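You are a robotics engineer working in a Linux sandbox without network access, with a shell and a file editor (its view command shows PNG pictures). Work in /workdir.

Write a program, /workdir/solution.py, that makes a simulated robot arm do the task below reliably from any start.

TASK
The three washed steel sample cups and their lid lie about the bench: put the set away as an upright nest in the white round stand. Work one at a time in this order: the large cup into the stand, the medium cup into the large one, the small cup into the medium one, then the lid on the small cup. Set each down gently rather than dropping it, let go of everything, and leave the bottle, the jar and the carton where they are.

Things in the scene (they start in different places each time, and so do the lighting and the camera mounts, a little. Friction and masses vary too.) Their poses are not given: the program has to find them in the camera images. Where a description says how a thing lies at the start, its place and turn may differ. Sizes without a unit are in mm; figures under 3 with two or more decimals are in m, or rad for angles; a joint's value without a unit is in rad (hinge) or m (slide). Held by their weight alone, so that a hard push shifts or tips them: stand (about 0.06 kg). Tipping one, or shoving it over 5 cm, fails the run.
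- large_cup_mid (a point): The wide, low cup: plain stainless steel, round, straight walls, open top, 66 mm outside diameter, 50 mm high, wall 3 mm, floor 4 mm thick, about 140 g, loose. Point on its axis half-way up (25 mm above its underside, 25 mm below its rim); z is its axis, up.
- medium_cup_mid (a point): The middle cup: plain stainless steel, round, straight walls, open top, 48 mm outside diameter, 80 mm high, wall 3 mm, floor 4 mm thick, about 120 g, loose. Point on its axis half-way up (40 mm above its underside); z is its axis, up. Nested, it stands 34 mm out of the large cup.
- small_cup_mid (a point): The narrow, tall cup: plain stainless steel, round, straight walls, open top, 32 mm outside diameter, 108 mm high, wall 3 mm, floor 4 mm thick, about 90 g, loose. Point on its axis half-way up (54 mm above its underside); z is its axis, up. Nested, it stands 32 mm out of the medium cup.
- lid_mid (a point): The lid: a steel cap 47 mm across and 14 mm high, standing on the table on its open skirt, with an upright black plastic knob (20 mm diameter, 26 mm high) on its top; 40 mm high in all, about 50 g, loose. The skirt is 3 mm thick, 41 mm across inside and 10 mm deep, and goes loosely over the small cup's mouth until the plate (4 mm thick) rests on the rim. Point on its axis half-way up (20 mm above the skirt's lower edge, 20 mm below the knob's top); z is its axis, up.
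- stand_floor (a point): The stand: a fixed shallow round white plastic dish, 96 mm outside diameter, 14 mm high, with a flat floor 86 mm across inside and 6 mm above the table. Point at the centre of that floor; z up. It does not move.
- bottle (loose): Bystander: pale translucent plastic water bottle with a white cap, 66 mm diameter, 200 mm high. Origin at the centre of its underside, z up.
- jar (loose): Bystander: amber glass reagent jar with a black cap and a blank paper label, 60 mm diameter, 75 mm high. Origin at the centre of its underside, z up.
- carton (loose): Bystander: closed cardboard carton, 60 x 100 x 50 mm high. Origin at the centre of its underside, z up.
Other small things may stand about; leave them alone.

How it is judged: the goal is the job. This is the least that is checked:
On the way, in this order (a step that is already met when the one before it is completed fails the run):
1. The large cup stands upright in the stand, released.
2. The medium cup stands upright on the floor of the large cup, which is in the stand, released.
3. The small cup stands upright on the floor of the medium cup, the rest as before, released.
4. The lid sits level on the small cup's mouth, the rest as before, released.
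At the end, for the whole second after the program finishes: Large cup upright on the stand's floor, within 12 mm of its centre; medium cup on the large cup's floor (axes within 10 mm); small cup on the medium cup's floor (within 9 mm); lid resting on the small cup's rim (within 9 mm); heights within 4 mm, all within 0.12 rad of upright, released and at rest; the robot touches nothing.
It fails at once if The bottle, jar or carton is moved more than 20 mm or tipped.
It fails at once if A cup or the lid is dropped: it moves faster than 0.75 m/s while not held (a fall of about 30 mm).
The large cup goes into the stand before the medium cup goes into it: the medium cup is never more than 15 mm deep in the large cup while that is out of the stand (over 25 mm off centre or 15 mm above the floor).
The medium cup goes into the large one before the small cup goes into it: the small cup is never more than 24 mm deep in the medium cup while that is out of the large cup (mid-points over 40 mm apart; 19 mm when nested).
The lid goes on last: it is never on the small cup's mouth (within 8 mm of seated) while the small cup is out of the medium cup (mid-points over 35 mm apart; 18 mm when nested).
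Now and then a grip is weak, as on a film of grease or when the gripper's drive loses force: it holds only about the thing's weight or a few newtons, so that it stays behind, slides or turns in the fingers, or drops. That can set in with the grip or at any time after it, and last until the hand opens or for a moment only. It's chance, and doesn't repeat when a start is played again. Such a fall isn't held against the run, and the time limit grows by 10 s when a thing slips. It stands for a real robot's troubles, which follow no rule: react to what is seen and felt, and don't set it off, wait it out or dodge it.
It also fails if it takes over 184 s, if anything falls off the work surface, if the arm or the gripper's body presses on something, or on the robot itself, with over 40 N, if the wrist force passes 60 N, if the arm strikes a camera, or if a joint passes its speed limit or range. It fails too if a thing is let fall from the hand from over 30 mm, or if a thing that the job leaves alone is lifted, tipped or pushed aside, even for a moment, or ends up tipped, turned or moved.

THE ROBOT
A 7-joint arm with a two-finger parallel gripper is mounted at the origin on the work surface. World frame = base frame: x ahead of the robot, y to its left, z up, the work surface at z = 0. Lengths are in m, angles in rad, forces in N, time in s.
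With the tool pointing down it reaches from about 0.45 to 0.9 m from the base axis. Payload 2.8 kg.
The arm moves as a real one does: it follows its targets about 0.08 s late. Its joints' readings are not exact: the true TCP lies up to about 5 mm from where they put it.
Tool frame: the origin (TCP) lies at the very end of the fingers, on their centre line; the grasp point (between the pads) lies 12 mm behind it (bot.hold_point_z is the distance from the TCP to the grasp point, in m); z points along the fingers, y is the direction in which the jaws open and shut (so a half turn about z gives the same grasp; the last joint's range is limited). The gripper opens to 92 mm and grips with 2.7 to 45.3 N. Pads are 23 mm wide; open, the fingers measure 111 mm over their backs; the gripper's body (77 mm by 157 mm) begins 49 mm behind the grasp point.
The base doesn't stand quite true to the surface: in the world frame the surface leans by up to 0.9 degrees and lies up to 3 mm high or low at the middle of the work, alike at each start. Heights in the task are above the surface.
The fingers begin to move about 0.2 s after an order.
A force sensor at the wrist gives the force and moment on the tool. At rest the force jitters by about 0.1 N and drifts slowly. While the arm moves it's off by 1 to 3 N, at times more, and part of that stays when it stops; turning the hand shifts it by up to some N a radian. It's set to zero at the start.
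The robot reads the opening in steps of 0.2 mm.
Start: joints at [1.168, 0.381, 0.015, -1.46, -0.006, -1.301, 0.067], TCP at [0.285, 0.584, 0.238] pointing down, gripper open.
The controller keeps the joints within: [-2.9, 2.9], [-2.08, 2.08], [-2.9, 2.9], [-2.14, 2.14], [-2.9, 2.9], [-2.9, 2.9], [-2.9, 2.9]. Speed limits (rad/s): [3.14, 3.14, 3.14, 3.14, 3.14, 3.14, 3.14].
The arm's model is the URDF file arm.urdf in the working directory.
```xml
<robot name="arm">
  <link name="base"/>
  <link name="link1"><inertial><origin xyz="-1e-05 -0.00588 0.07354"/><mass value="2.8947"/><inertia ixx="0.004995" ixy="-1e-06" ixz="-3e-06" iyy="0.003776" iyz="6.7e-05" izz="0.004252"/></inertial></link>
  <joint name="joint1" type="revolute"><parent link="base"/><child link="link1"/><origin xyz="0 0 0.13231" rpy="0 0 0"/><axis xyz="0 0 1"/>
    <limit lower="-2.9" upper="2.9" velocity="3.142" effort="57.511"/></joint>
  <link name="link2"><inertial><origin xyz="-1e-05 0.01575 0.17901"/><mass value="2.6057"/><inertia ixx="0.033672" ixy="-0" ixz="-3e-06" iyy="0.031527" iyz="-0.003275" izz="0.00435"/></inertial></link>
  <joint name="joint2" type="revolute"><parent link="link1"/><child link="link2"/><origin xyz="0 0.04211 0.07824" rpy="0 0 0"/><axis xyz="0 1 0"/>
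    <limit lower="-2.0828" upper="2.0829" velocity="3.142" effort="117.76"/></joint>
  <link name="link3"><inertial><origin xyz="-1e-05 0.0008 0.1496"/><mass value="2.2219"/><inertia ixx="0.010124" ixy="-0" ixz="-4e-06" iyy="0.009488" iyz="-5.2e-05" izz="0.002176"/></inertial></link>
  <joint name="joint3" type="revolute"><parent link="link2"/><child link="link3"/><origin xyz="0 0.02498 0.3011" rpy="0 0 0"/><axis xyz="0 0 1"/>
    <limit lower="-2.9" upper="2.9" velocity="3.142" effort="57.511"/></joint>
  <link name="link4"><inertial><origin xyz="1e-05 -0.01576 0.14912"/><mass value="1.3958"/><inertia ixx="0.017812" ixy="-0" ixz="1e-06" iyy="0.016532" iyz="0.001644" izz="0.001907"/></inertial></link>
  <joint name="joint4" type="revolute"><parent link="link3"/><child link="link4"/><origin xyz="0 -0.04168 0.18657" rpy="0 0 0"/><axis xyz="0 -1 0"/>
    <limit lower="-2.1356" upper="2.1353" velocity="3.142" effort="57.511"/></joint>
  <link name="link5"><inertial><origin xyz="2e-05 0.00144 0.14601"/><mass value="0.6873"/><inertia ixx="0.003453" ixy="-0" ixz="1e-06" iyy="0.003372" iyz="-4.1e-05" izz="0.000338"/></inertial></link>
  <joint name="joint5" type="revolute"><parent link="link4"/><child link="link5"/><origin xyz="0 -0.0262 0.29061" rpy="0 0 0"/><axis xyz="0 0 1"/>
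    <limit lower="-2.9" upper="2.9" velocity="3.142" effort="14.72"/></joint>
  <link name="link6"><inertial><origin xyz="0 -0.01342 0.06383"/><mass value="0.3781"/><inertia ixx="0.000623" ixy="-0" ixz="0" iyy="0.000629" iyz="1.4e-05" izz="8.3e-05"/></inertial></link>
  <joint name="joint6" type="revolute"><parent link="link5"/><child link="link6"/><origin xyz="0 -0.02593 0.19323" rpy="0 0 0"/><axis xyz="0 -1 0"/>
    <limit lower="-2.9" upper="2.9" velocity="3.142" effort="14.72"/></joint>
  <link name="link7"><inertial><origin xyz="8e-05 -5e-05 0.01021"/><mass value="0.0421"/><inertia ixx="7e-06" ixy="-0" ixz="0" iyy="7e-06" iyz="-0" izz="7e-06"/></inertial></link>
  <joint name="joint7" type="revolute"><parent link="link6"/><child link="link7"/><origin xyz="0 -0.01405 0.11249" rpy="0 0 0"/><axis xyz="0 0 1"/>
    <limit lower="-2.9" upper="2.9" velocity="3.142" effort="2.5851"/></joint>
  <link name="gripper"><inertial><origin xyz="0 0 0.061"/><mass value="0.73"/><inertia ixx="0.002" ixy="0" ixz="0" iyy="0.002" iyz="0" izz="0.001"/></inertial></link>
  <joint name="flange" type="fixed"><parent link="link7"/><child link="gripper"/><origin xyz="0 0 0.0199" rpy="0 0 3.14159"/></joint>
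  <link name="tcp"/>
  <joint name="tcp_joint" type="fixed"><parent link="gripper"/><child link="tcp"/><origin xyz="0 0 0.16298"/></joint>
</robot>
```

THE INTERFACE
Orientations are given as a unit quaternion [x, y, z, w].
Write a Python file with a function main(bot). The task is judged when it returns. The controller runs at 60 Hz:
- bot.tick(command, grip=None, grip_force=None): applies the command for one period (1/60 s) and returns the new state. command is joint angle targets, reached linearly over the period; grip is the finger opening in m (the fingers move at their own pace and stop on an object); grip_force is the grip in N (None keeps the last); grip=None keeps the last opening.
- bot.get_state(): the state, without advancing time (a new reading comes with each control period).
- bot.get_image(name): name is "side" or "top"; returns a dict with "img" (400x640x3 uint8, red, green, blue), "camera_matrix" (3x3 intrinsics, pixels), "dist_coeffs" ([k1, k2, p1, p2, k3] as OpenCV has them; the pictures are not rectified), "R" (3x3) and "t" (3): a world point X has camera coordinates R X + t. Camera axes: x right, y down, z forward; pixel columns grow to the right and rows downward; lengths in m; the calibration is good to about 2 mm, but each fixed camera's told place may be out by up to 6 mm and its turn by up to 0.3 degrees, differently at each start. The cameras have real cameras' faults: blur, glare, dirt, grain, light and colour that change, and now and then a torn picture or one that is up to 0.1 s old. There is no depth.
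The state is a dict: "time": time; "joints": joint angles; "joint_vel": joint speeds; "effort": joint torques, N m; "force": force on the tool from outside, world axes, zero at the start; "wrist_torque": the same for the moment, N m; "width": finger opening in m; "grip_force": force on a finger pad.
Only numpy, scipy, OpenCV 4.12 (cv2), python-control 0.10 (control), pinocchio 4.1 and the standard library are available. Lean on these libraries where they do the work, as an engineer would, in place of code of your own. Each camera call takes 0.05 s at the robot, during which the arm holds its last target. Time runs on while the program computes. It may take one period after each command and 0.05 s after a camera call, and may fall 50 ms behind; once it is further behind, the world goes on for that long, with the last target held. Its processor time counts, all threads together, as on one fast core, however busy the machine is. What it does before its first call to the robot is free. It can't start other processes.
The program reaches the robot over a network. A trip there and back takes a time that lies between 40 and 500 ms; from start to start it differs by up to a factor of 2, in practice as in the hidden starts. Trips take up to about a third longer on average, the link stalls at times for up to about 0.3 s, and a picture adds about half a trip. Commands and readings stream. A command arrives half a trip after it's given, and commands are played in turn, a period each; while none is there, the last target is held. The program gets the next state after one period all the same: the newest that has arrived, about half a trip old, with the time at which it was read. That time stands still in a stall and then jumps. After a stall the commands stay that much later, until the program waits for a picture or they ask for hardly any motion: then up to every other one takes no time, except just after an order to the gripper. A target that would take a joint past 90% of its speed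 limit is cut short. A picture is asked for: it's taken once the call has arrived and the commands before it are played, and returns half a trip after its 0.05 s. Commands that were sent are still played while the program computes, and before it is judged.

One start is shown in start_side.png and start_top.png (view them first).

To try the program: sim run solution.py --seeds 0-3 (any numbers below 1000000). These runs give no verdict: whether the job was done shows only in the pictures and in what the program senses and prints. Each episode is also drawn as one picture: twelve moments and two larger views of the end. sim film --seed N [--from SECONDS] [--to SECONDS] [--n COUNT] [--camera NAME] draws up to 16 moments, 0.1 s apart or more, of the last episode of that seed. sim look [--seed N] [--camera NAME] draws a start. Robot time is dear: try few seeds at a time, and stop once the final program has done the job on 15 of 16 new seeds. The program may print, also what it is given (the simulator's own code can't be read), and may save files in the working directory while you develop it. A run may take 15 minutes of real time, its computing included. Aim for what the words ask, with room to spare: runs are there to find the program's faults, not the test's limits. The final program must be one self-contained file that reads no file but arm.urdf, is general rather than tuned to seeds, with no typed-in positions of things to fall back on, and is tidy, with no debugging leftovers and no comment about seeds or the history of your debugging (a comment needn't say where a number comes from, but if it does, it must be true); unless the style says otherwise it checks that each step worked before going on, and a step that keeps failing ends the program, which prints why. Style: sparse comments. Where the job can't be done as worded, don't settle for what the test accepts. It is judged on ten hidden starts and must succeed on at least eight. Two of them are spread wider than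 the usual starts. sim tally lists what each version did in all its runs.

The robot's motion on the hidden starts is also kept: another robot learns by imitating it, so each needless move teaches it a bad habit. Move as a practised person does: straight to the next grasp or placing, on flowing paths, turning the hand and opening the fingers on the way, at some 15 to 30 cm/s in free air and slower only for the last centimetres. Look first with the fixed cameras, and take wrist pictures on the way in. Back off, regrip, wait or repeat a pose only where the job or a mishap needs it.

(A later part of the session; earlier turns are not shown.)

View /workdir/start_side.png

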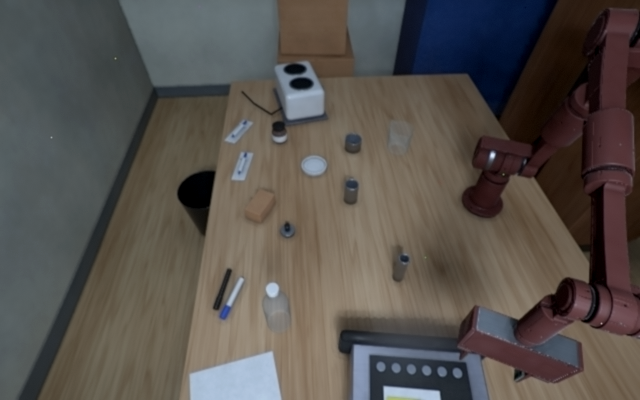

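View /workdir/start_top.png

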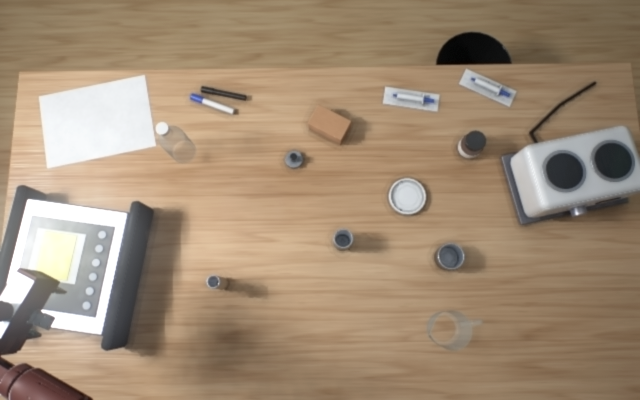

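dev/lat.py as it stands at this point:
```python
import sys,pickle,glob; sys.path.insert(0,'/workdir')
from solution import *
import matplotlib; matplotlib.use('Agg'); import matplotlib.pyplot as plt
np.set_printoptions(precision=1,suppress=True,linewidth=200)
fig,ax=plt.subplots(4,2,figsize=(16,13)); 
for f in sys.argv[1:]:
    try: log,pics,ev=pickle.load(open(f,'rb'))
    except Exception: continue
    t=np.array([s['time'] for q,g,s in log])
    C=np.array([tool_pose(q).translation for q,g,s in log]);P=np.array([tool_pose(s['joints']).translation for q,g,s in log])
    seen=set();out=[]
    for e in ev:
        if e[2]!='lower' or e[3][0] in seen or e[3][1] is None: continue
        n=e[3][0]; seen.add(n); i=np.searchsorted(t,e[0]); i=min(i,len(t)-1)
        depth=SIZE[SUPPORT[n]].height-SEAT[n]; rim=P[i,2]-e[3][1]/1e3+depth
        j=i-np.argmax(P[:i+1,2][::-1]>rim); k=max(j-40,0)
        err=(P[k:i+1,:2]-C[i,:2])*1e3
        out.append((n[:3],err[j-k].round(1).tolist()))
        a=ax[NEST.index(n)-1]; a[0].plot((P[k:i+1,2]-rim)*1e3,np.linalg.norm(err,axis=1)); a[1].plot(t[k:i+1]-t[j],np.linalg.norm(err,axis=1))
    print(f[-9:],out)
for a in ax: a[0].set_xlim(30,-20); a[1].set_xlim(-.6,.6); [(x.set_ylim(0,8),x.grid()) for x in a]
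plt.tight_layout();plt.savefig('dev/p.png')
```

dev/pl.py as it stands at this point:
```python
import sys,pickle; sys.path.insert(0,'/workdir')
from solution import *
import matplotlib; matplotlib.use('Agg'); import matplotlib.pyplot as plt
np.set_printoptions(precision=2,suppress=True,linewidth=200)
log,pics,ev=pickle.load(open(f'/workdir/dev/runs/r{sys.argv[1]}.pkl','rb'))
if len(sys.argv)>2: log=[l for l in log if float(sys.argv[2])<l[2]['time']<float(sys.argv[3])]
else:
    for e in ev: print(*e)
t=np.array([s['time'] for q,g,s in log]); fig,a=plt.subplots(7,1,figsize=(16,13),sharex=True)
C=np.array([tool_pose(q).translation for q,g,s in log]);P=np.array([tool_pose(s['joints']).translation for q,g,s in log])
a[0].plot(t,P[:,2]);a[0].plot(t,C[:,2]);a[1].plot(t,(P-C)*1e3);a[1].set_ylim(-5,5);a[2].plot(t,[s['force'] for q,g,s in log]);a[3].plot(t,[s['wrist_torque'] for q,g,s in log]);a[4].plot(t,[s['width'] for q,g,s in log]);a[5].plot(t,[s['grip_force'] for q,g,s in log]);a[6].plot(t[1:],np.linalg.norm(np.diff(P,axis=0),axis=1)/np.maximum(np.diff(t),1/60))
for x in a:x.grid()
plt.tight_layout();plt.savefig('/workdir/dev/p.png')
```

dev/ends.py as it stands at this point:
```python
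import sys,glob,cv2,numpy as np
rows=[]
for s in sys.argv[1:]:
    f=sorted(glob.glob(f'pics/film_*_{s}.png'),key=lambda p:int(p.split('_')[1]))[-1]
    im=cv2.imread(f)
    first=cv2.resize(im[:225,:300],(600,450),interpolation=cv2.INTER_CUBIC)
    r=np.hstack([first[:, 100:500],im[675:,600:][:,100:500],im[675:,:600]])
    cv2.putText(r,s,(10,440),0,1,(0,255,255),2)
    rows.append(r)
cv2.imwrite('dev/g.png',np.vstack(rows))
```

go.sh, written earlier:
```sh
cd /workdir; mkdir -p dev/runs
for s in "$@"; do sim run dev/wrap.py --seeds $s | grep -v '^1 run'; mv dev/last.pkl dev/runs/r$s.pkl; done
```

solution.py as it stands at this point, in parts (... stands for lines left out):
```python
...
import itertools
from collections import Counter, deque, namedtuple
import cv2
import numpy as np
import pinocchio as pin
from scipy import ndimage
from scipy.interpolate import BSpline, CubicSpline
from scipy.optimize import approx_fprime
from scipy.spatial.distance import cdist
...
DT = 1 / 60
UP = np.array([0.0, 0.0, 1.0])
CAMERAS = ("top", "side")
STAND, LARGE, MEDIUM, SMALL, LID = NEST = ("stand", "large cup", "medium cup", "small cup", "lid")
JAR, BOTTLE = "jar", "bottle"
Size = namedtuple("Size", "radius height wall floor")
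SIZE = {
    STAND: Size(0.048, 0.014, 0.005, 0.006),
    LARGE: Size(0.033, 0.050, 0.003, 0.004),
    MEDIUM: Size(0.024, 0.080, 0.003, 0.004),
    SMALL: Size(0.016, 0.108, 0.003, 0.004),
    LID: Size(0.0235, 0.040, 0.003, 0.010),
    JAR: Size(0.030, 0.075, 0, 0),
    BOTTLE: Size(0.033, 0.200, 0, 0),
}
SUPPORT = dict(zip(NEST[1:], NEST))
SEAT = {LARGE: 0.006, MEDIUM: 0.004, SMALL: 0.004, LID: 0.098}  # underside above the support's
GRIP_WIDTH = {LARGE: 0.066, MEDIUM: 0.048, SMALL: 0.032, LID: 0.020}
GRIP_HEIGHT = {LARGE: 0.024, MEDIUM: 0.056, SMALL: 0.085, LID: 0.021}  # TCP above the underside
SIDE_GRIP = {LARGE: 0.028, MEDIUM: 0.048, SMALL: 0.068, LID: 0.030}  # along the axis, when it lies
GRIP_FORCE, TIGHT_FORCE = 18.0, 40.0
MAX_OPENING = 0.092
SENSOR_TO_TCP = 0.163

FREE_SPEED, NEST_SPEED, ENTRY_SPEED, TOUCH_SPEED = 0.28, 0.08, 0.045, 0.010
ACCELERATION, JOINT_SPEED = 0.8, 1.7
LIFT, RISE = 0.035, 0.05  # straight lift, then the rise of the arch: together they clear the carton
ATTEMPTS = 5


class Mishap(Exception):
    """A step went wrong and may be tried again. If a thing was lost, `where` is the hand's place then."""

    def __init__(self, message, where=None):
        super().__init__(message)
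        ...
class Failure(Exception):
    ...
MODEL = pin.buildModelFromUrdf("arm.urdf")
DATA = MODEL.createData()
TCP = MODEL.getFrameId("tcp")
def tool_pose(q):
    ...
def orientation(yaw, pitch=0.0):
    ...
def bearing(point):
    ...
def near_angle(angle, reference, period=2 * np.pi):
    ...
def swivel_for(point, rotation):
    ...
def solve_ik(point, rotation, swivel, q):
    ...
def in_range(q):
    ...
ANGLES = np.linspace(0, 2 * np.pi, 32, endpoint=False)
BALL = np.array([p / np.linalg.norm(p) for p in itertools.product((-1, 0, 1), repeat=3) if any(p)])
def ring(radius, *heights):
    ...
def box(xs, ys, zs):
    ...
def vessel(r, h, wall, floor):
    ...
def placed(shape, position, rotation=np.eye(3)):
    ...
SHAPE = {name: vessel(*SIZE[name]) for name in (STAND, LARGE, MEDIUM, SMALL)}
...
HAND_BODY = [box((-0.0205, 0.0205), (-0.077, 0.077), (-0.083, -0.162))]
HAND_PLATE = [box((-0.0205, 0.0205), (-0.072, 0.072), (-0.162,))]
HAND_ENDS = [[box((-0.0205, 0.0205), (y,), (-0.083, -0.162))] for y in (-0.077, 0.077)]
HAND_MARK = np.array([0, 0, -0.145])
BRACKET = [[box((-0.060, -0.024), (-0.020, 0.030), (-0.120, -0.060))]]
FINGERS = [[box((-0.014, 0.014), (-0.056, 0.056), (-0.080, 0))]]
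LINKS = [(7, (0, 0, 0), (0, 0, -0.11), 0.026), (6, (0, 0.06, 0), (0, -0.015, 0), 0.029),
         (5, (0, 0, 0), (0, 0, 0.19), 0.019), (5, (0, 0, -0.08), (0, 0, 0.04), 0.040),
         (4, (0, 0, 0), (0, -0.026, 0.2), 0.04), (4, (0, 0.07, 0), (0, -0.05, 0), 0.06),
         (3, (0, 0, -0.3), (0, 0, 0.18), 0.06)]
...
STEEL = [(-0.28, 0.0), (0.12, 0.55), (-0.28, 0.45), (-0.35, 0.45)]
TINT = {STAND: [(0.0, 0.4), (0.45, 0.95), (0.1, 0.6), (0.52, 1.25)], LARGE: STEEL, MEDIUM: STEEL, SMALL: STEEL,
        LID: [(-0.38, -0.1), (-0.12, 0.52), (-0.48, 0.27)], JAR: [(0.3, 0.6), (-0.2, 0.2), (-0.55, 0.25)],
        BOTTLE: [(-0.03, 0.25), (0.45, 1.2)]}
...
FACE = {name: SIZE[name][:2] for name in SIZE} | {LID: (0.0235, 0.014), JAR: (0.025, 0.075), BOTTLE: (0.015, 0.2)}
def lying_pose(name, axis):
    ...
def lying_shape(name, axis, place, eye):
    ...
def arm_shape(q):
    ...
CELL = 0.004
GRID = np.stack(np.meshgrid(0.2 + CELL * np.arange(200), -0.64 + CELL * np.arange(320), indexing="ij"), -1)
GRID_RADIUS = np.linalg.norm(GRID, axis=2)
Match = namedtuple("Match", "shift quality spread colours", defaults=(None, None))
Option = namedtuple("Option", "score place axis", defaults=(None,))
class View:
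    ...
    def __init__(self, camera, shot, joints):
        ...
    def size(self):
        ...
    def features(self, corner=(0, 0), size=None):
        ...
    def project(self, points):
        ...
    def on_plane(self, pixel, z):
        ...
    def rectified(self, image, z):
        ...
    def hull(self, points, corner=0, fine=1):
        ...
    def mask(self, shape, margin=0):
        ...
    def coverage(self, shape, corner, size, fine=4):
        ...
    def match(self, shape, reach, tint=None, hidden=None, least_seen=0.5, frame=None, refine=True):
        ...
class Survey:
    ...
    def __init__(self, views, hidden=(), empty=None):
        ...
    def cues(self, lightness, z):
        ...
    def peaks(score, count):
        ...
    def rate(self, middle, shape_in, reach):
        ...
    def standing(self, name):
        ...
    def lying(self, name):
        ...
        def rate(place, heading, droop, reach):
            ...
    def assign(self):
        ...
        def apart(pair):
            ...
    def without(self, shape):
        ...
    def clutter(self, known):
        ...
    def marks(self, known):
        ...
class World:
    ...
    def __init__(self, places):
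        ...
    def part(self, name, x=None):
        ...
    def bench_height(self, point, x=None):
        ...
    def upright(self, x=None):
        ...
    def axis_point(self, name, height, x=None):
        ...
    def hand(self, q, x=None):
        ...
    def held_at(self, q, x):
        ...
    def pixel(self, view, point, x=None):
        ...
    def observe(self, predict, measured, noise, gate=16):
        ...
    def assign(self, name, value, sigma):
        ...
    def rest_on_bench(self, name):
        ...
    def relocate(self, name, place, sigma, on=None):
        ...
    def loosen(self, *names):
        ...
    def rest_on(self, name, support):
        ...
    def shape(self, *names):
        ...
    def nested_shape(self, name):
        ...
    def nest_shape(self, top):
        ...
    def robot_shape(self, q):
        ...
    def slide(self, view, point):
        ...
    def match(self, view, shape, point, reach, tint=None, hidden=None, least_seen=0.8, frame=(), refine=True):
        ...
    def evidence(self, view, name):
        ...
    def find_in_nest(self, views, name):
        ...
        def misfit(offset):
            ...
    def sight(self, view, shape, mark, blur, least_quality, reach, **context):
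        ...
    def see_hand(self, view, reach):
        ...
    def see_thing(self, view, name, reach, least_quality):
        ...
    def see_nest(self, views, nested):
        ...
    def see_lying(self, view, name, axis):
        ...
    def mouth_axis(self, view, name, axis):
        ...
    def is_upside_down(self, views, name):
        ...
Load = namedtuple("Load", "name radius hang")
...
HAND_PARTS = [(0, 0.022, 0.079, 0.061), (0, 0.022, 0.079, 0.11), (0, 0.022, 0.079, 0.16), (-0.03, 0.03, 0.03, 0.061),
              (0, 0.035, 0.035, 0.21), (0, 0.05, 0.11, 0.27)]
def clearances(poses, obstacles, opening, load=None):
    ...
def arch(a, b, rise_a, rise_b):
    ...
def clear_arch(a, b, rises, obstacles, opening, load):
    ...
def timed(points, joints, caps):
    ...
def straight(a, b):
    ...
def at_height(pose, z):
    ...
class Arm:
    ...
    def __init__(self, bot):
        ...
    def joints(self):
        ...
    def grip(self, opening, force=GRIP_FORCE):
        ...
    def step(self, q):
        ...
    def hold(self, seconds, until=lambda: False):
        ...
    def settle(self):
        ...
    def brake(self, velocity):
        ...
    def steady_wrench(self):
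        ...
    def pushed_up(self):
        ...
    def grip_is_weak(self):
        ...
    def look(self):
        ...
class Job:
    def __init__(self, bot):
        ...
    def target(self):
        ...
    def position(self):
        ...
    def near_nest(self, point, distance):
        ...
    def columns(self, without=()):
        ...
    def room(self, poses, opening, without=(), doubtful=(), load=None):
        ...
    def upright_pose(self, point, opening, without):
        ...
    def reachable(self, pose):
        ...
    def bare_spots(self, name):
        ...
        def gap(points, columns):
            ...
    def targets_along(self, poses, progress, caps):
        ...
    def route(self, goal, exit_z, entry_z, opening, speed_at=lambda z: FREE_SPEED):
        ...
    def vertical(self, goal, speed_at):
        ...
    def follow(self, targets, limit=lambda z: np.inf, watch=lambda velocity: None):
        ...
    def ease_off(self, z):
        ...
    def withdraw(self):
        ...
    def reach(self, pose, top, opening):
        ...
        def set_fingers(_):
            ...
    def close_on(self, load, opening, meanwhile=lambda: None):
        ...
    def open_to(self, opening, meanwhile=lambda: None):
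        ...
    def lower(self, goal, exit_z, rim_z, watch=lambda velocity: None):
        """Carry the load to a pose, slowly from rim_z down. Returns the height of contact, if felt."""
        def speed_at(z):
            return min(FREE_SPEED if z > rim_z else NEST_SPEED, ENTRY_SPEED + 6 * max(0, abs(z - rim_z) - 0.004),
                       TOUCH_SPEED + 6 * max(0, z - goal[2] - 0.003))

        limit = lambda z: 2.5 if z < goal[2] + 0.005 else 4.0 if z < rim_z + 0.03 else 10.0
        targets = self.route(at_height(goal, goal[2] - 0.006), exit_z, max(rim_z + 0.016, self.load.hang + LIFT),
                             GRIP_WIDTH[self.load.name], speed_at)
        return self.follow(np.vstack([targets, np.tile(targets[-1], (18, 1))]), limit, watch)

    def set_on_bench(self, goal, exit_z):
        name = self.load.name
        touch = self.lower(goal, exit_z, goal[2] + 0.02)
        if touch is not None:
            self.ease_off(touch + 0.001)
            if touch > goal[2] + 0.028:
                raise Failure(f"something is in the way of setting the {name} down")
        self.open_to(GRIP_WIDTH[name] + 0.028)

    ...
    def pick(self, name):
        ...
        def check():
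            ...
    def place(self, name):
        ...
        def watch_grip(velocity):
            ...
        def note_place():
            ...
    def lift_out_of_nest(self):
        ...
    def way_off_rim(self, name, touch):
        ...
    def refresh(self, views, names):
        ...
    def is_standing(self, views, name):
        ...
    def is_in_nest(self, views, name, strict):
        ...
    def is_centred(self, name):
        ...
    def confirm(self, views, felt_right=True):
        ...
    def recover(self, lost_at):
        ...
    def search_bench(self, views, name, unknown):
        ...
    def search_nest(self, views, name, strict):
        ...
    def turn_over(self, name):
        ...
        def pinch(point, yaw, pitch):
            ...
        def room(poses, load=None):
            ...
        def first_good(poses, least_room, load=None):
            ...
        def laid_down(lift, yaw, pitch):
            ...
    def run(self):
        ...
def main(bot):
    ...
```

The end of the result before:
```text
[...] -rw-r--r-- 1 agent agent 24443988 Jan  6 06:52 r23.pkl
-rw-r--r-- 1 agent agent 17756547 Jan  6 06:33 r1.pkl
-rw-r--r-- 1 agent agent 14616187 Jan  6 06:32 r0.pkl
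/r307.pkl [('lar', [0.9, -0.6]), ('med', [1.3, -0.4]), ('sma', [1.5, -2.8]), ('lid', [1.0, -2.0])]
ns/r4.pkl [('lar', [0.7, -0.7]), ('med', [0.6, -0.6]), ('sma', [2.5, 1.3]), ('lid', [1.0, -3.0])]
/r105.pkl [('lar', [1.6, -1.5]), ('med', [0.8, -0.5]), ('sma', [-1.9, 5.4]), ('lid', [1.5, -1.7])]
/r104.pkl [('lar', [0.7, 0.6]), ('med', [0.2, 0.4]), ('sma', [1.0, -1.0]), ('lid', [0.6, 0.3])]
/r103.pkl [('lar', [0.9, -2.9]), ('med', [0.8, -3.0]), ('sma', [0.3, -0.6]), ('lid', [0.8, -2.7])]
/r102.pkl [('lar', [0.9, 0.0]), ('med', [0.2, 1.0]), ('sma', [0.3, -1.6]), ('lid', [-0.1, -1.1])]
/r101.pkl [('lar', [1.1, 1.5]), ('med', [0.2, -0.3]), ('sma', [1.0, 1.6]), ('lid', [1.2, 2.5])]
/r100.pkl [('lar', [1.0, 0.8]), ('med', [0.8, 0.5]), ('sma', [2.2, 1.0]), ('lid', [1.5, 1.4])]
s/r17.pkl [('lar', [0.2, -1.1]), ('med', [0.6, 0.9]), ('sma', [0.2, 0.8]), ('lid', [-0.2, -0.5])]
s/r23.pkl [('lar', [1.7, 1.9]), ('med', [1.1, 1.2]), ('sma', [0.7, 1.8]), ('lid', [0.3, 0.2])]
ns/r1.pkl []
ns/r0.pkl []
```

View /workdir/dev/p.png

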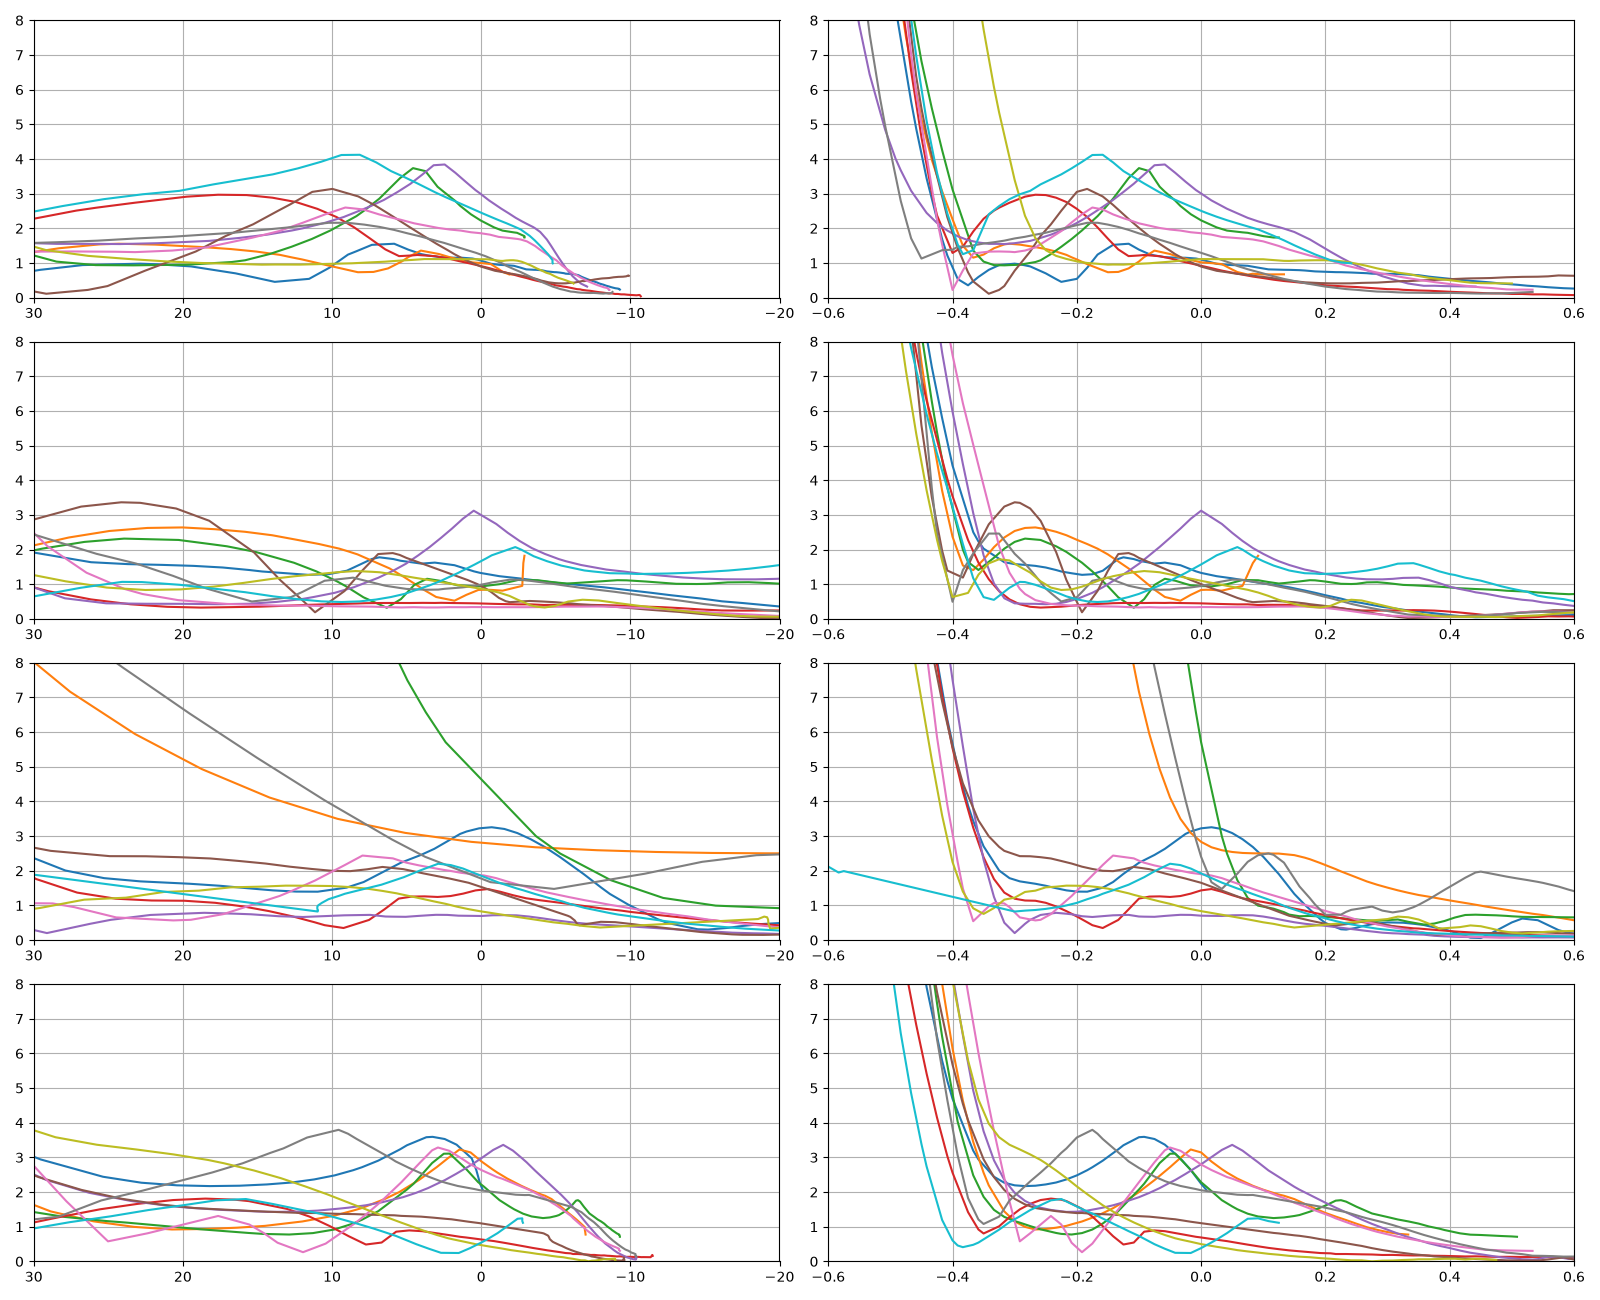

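```bash
cd /workdir && python - <<'E'
s=open('solution.py').read()
def rep(a,b):
    global s
    assert s.count(a)==1,a
    s=s.replace(a,b)
rep('''        """Carry the load to a pose, slowly from rim_z down. Returns the height of contact, if felt."""
        def speed_at(z):
            return min(FREE_SPEED if z > rim_z else NEST_SPEED, ENTRY_SPEED + 6 * max(0, abs(z - rim_z) - 0.004),
                       TOUCH_SPEED + 6 * max(0, z - goal[2] - 0.003))
''','''        """Carry the load to a pose, slowly past rim_z. Returns the height of contact, if felt."""
        def speed_at(z):
            return min(FREE_SPEED if z > rim_z else NEST_SPEED, TOUCH_SPEED + 6 * max(0, z - goal[2] - 0.003),
                       ENTRY_SPEED + 6 * max(0, z - rim_z - LEAD_IN, rim_z - z - 0.004))
''')
rep('''        targets = self.route(at_height(goal, goal[2] - 0.006), exit_z, max(rim_z + 0.016, self.load.hang + LIFT),
                             GRIP_WIDTH[self.load.name], speed_at)
''','''        entry_z = max(rim_z + LEAD_IN + 0.01, self.load.hang + LIFT)
        targets = self.route(at_height(goal, goal[2] - 0.006), exit_z, entry_z, GRIP_WIDTH[self.load.name], speed_at)
''')
rep("self.lower(goal, exit_z, goal[2] + 0.02)","self.lower(goal, exit_z, goal[2] + 0.01)")
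rep("ATTEMPTS = 5\n","LEAD_IN = 0.018  # slow stretch above a rim, in which the arm's sway dies down\nATTEMPTS = 5\n")
open('solution.py','w').write(s)
E
python -m pyflakes solution.py; awk 'length>120' solution.py
export OMP_NUM_THREADS=1 OPENBLAS_NUM_THREADS=1; timeout 900 python dev/fake.py nom | tail -8; bash dev/go.sh 307; python dev/lat.py dev/runs/r307.pkl
```

View /workdir/dev/p.png

```text
Counter({'ok': 80}) [1.705, 14.278, 43.05, -0.02] [23.04 23.   22.8  22.38 22.17 21.84 20.25 19.53]
seed 307: ran (38.2 s, 0.31 s of it while the program computed)
  peaks (forces smoothed over 0.04 s; joint_speed as a share of its limit): {'wrist_N': 13.5, 'joint_speed': 0.48}
  printed:
    Mishap: the grip on the large cup went weak.
    The set is put away.
    touch [None, -1.2, -1.8, -0.3, 1.3] off [] ev [None, 0.72, 0.63, 0.6, 0.1, 0.56, None, 1.02]
seed 307 drawn, picture: /workdir/pics/film_74_307.png
/r307.pkl [('lar', [0.3, 0.2]), ('med', [0.2, 0.2]), ('sma', [0.3, -0.4]), ('lid', [0.1, -0.2])]
```

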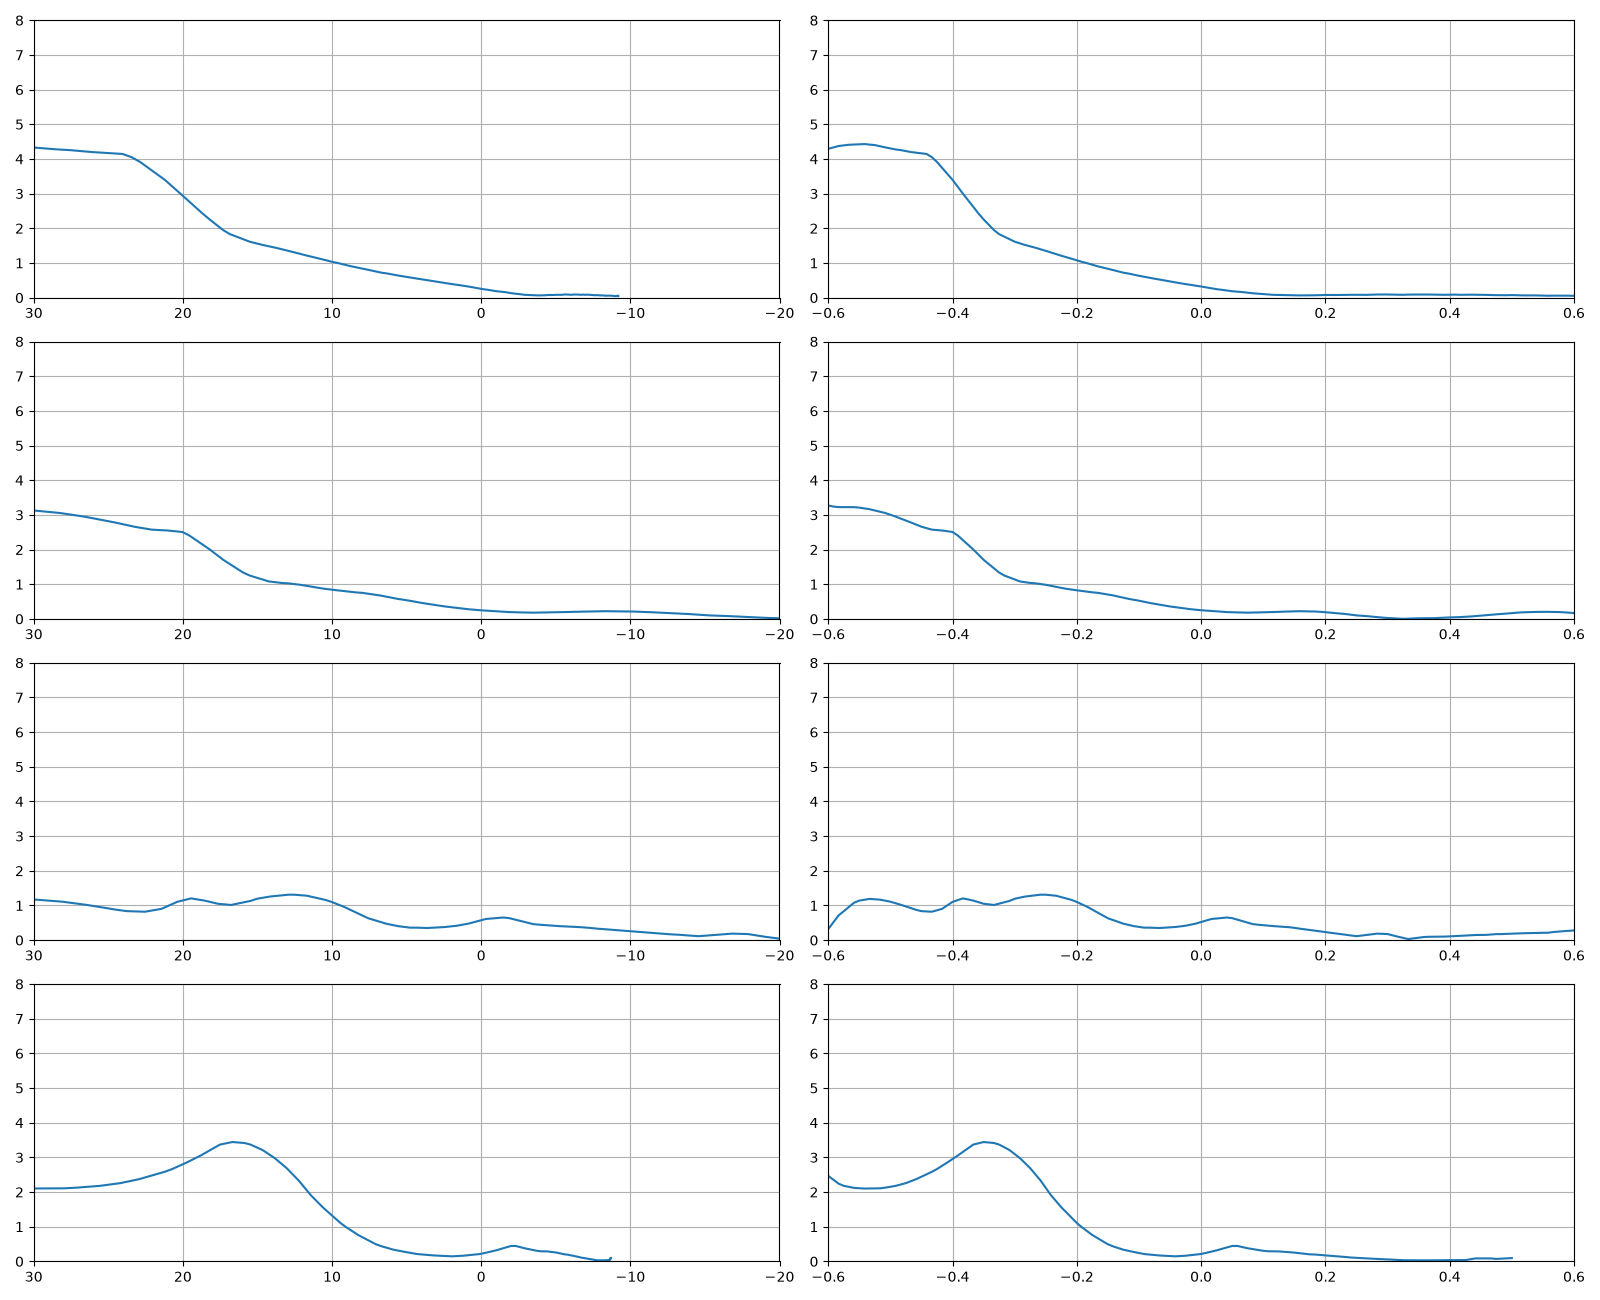

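```bash
cd /workdir && python dev/pl.py 307 3 12; md5sum solution.py; sim run solution.py --seeds 310-313; python dev/ends.py 310 311 312 313
```

View /workdir/dev/p.png

View /workdir/dev/g.png

```text
263c8fb896e9fae8ebdecd32c3ffaca1  solution.py
seed 310: ran (34.28 s, 0.51 s of it while the program computed)
  peaks (forces smoothed over 0.04 s; joint_speed as a share of its limit): {'wrist_N': 9.69, 'joint_speed': 0.43}
  printed:
    The set is put away.
seed 311: ran (38.63 s, 0.33 s of it while the program computed)
  peaks (forces smoothed over 0.04 s; joint_speed as a share of its limit): {'wrist_N': 12.66, 'joint_speed': 0.27}
  printed:
    The set is put away.
seed 312: ran (36.89 s, 0.34 s of it while the program computed)
  peaks (forces smoothed over 0.04 s; joint_speed as a share of its limit): {'wrist_N': 24.23, 'joint_speed': 0.54}
  printed:
    The set is put away.
seed 313: ran (38.17 s, 0.32 s of it while the program computed)
  peaks (forces smoothed over 0.04 s; joint_speed as a share of its limit): {'wrist_N': 13.43, 'joint_speed': 0.25}
  printed:
    The set is put away.
seed 310 drawn, picture: /workdir/pics/film_78_310.png
seed 311 drawn, picture: /workdir/pics/film_78_311.png
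seed 312 drawn, picture: /workdir/pics/film_78_312.png
seed 313 drawn, picture: /workdir/pics/film_78_313.png
4 run
```

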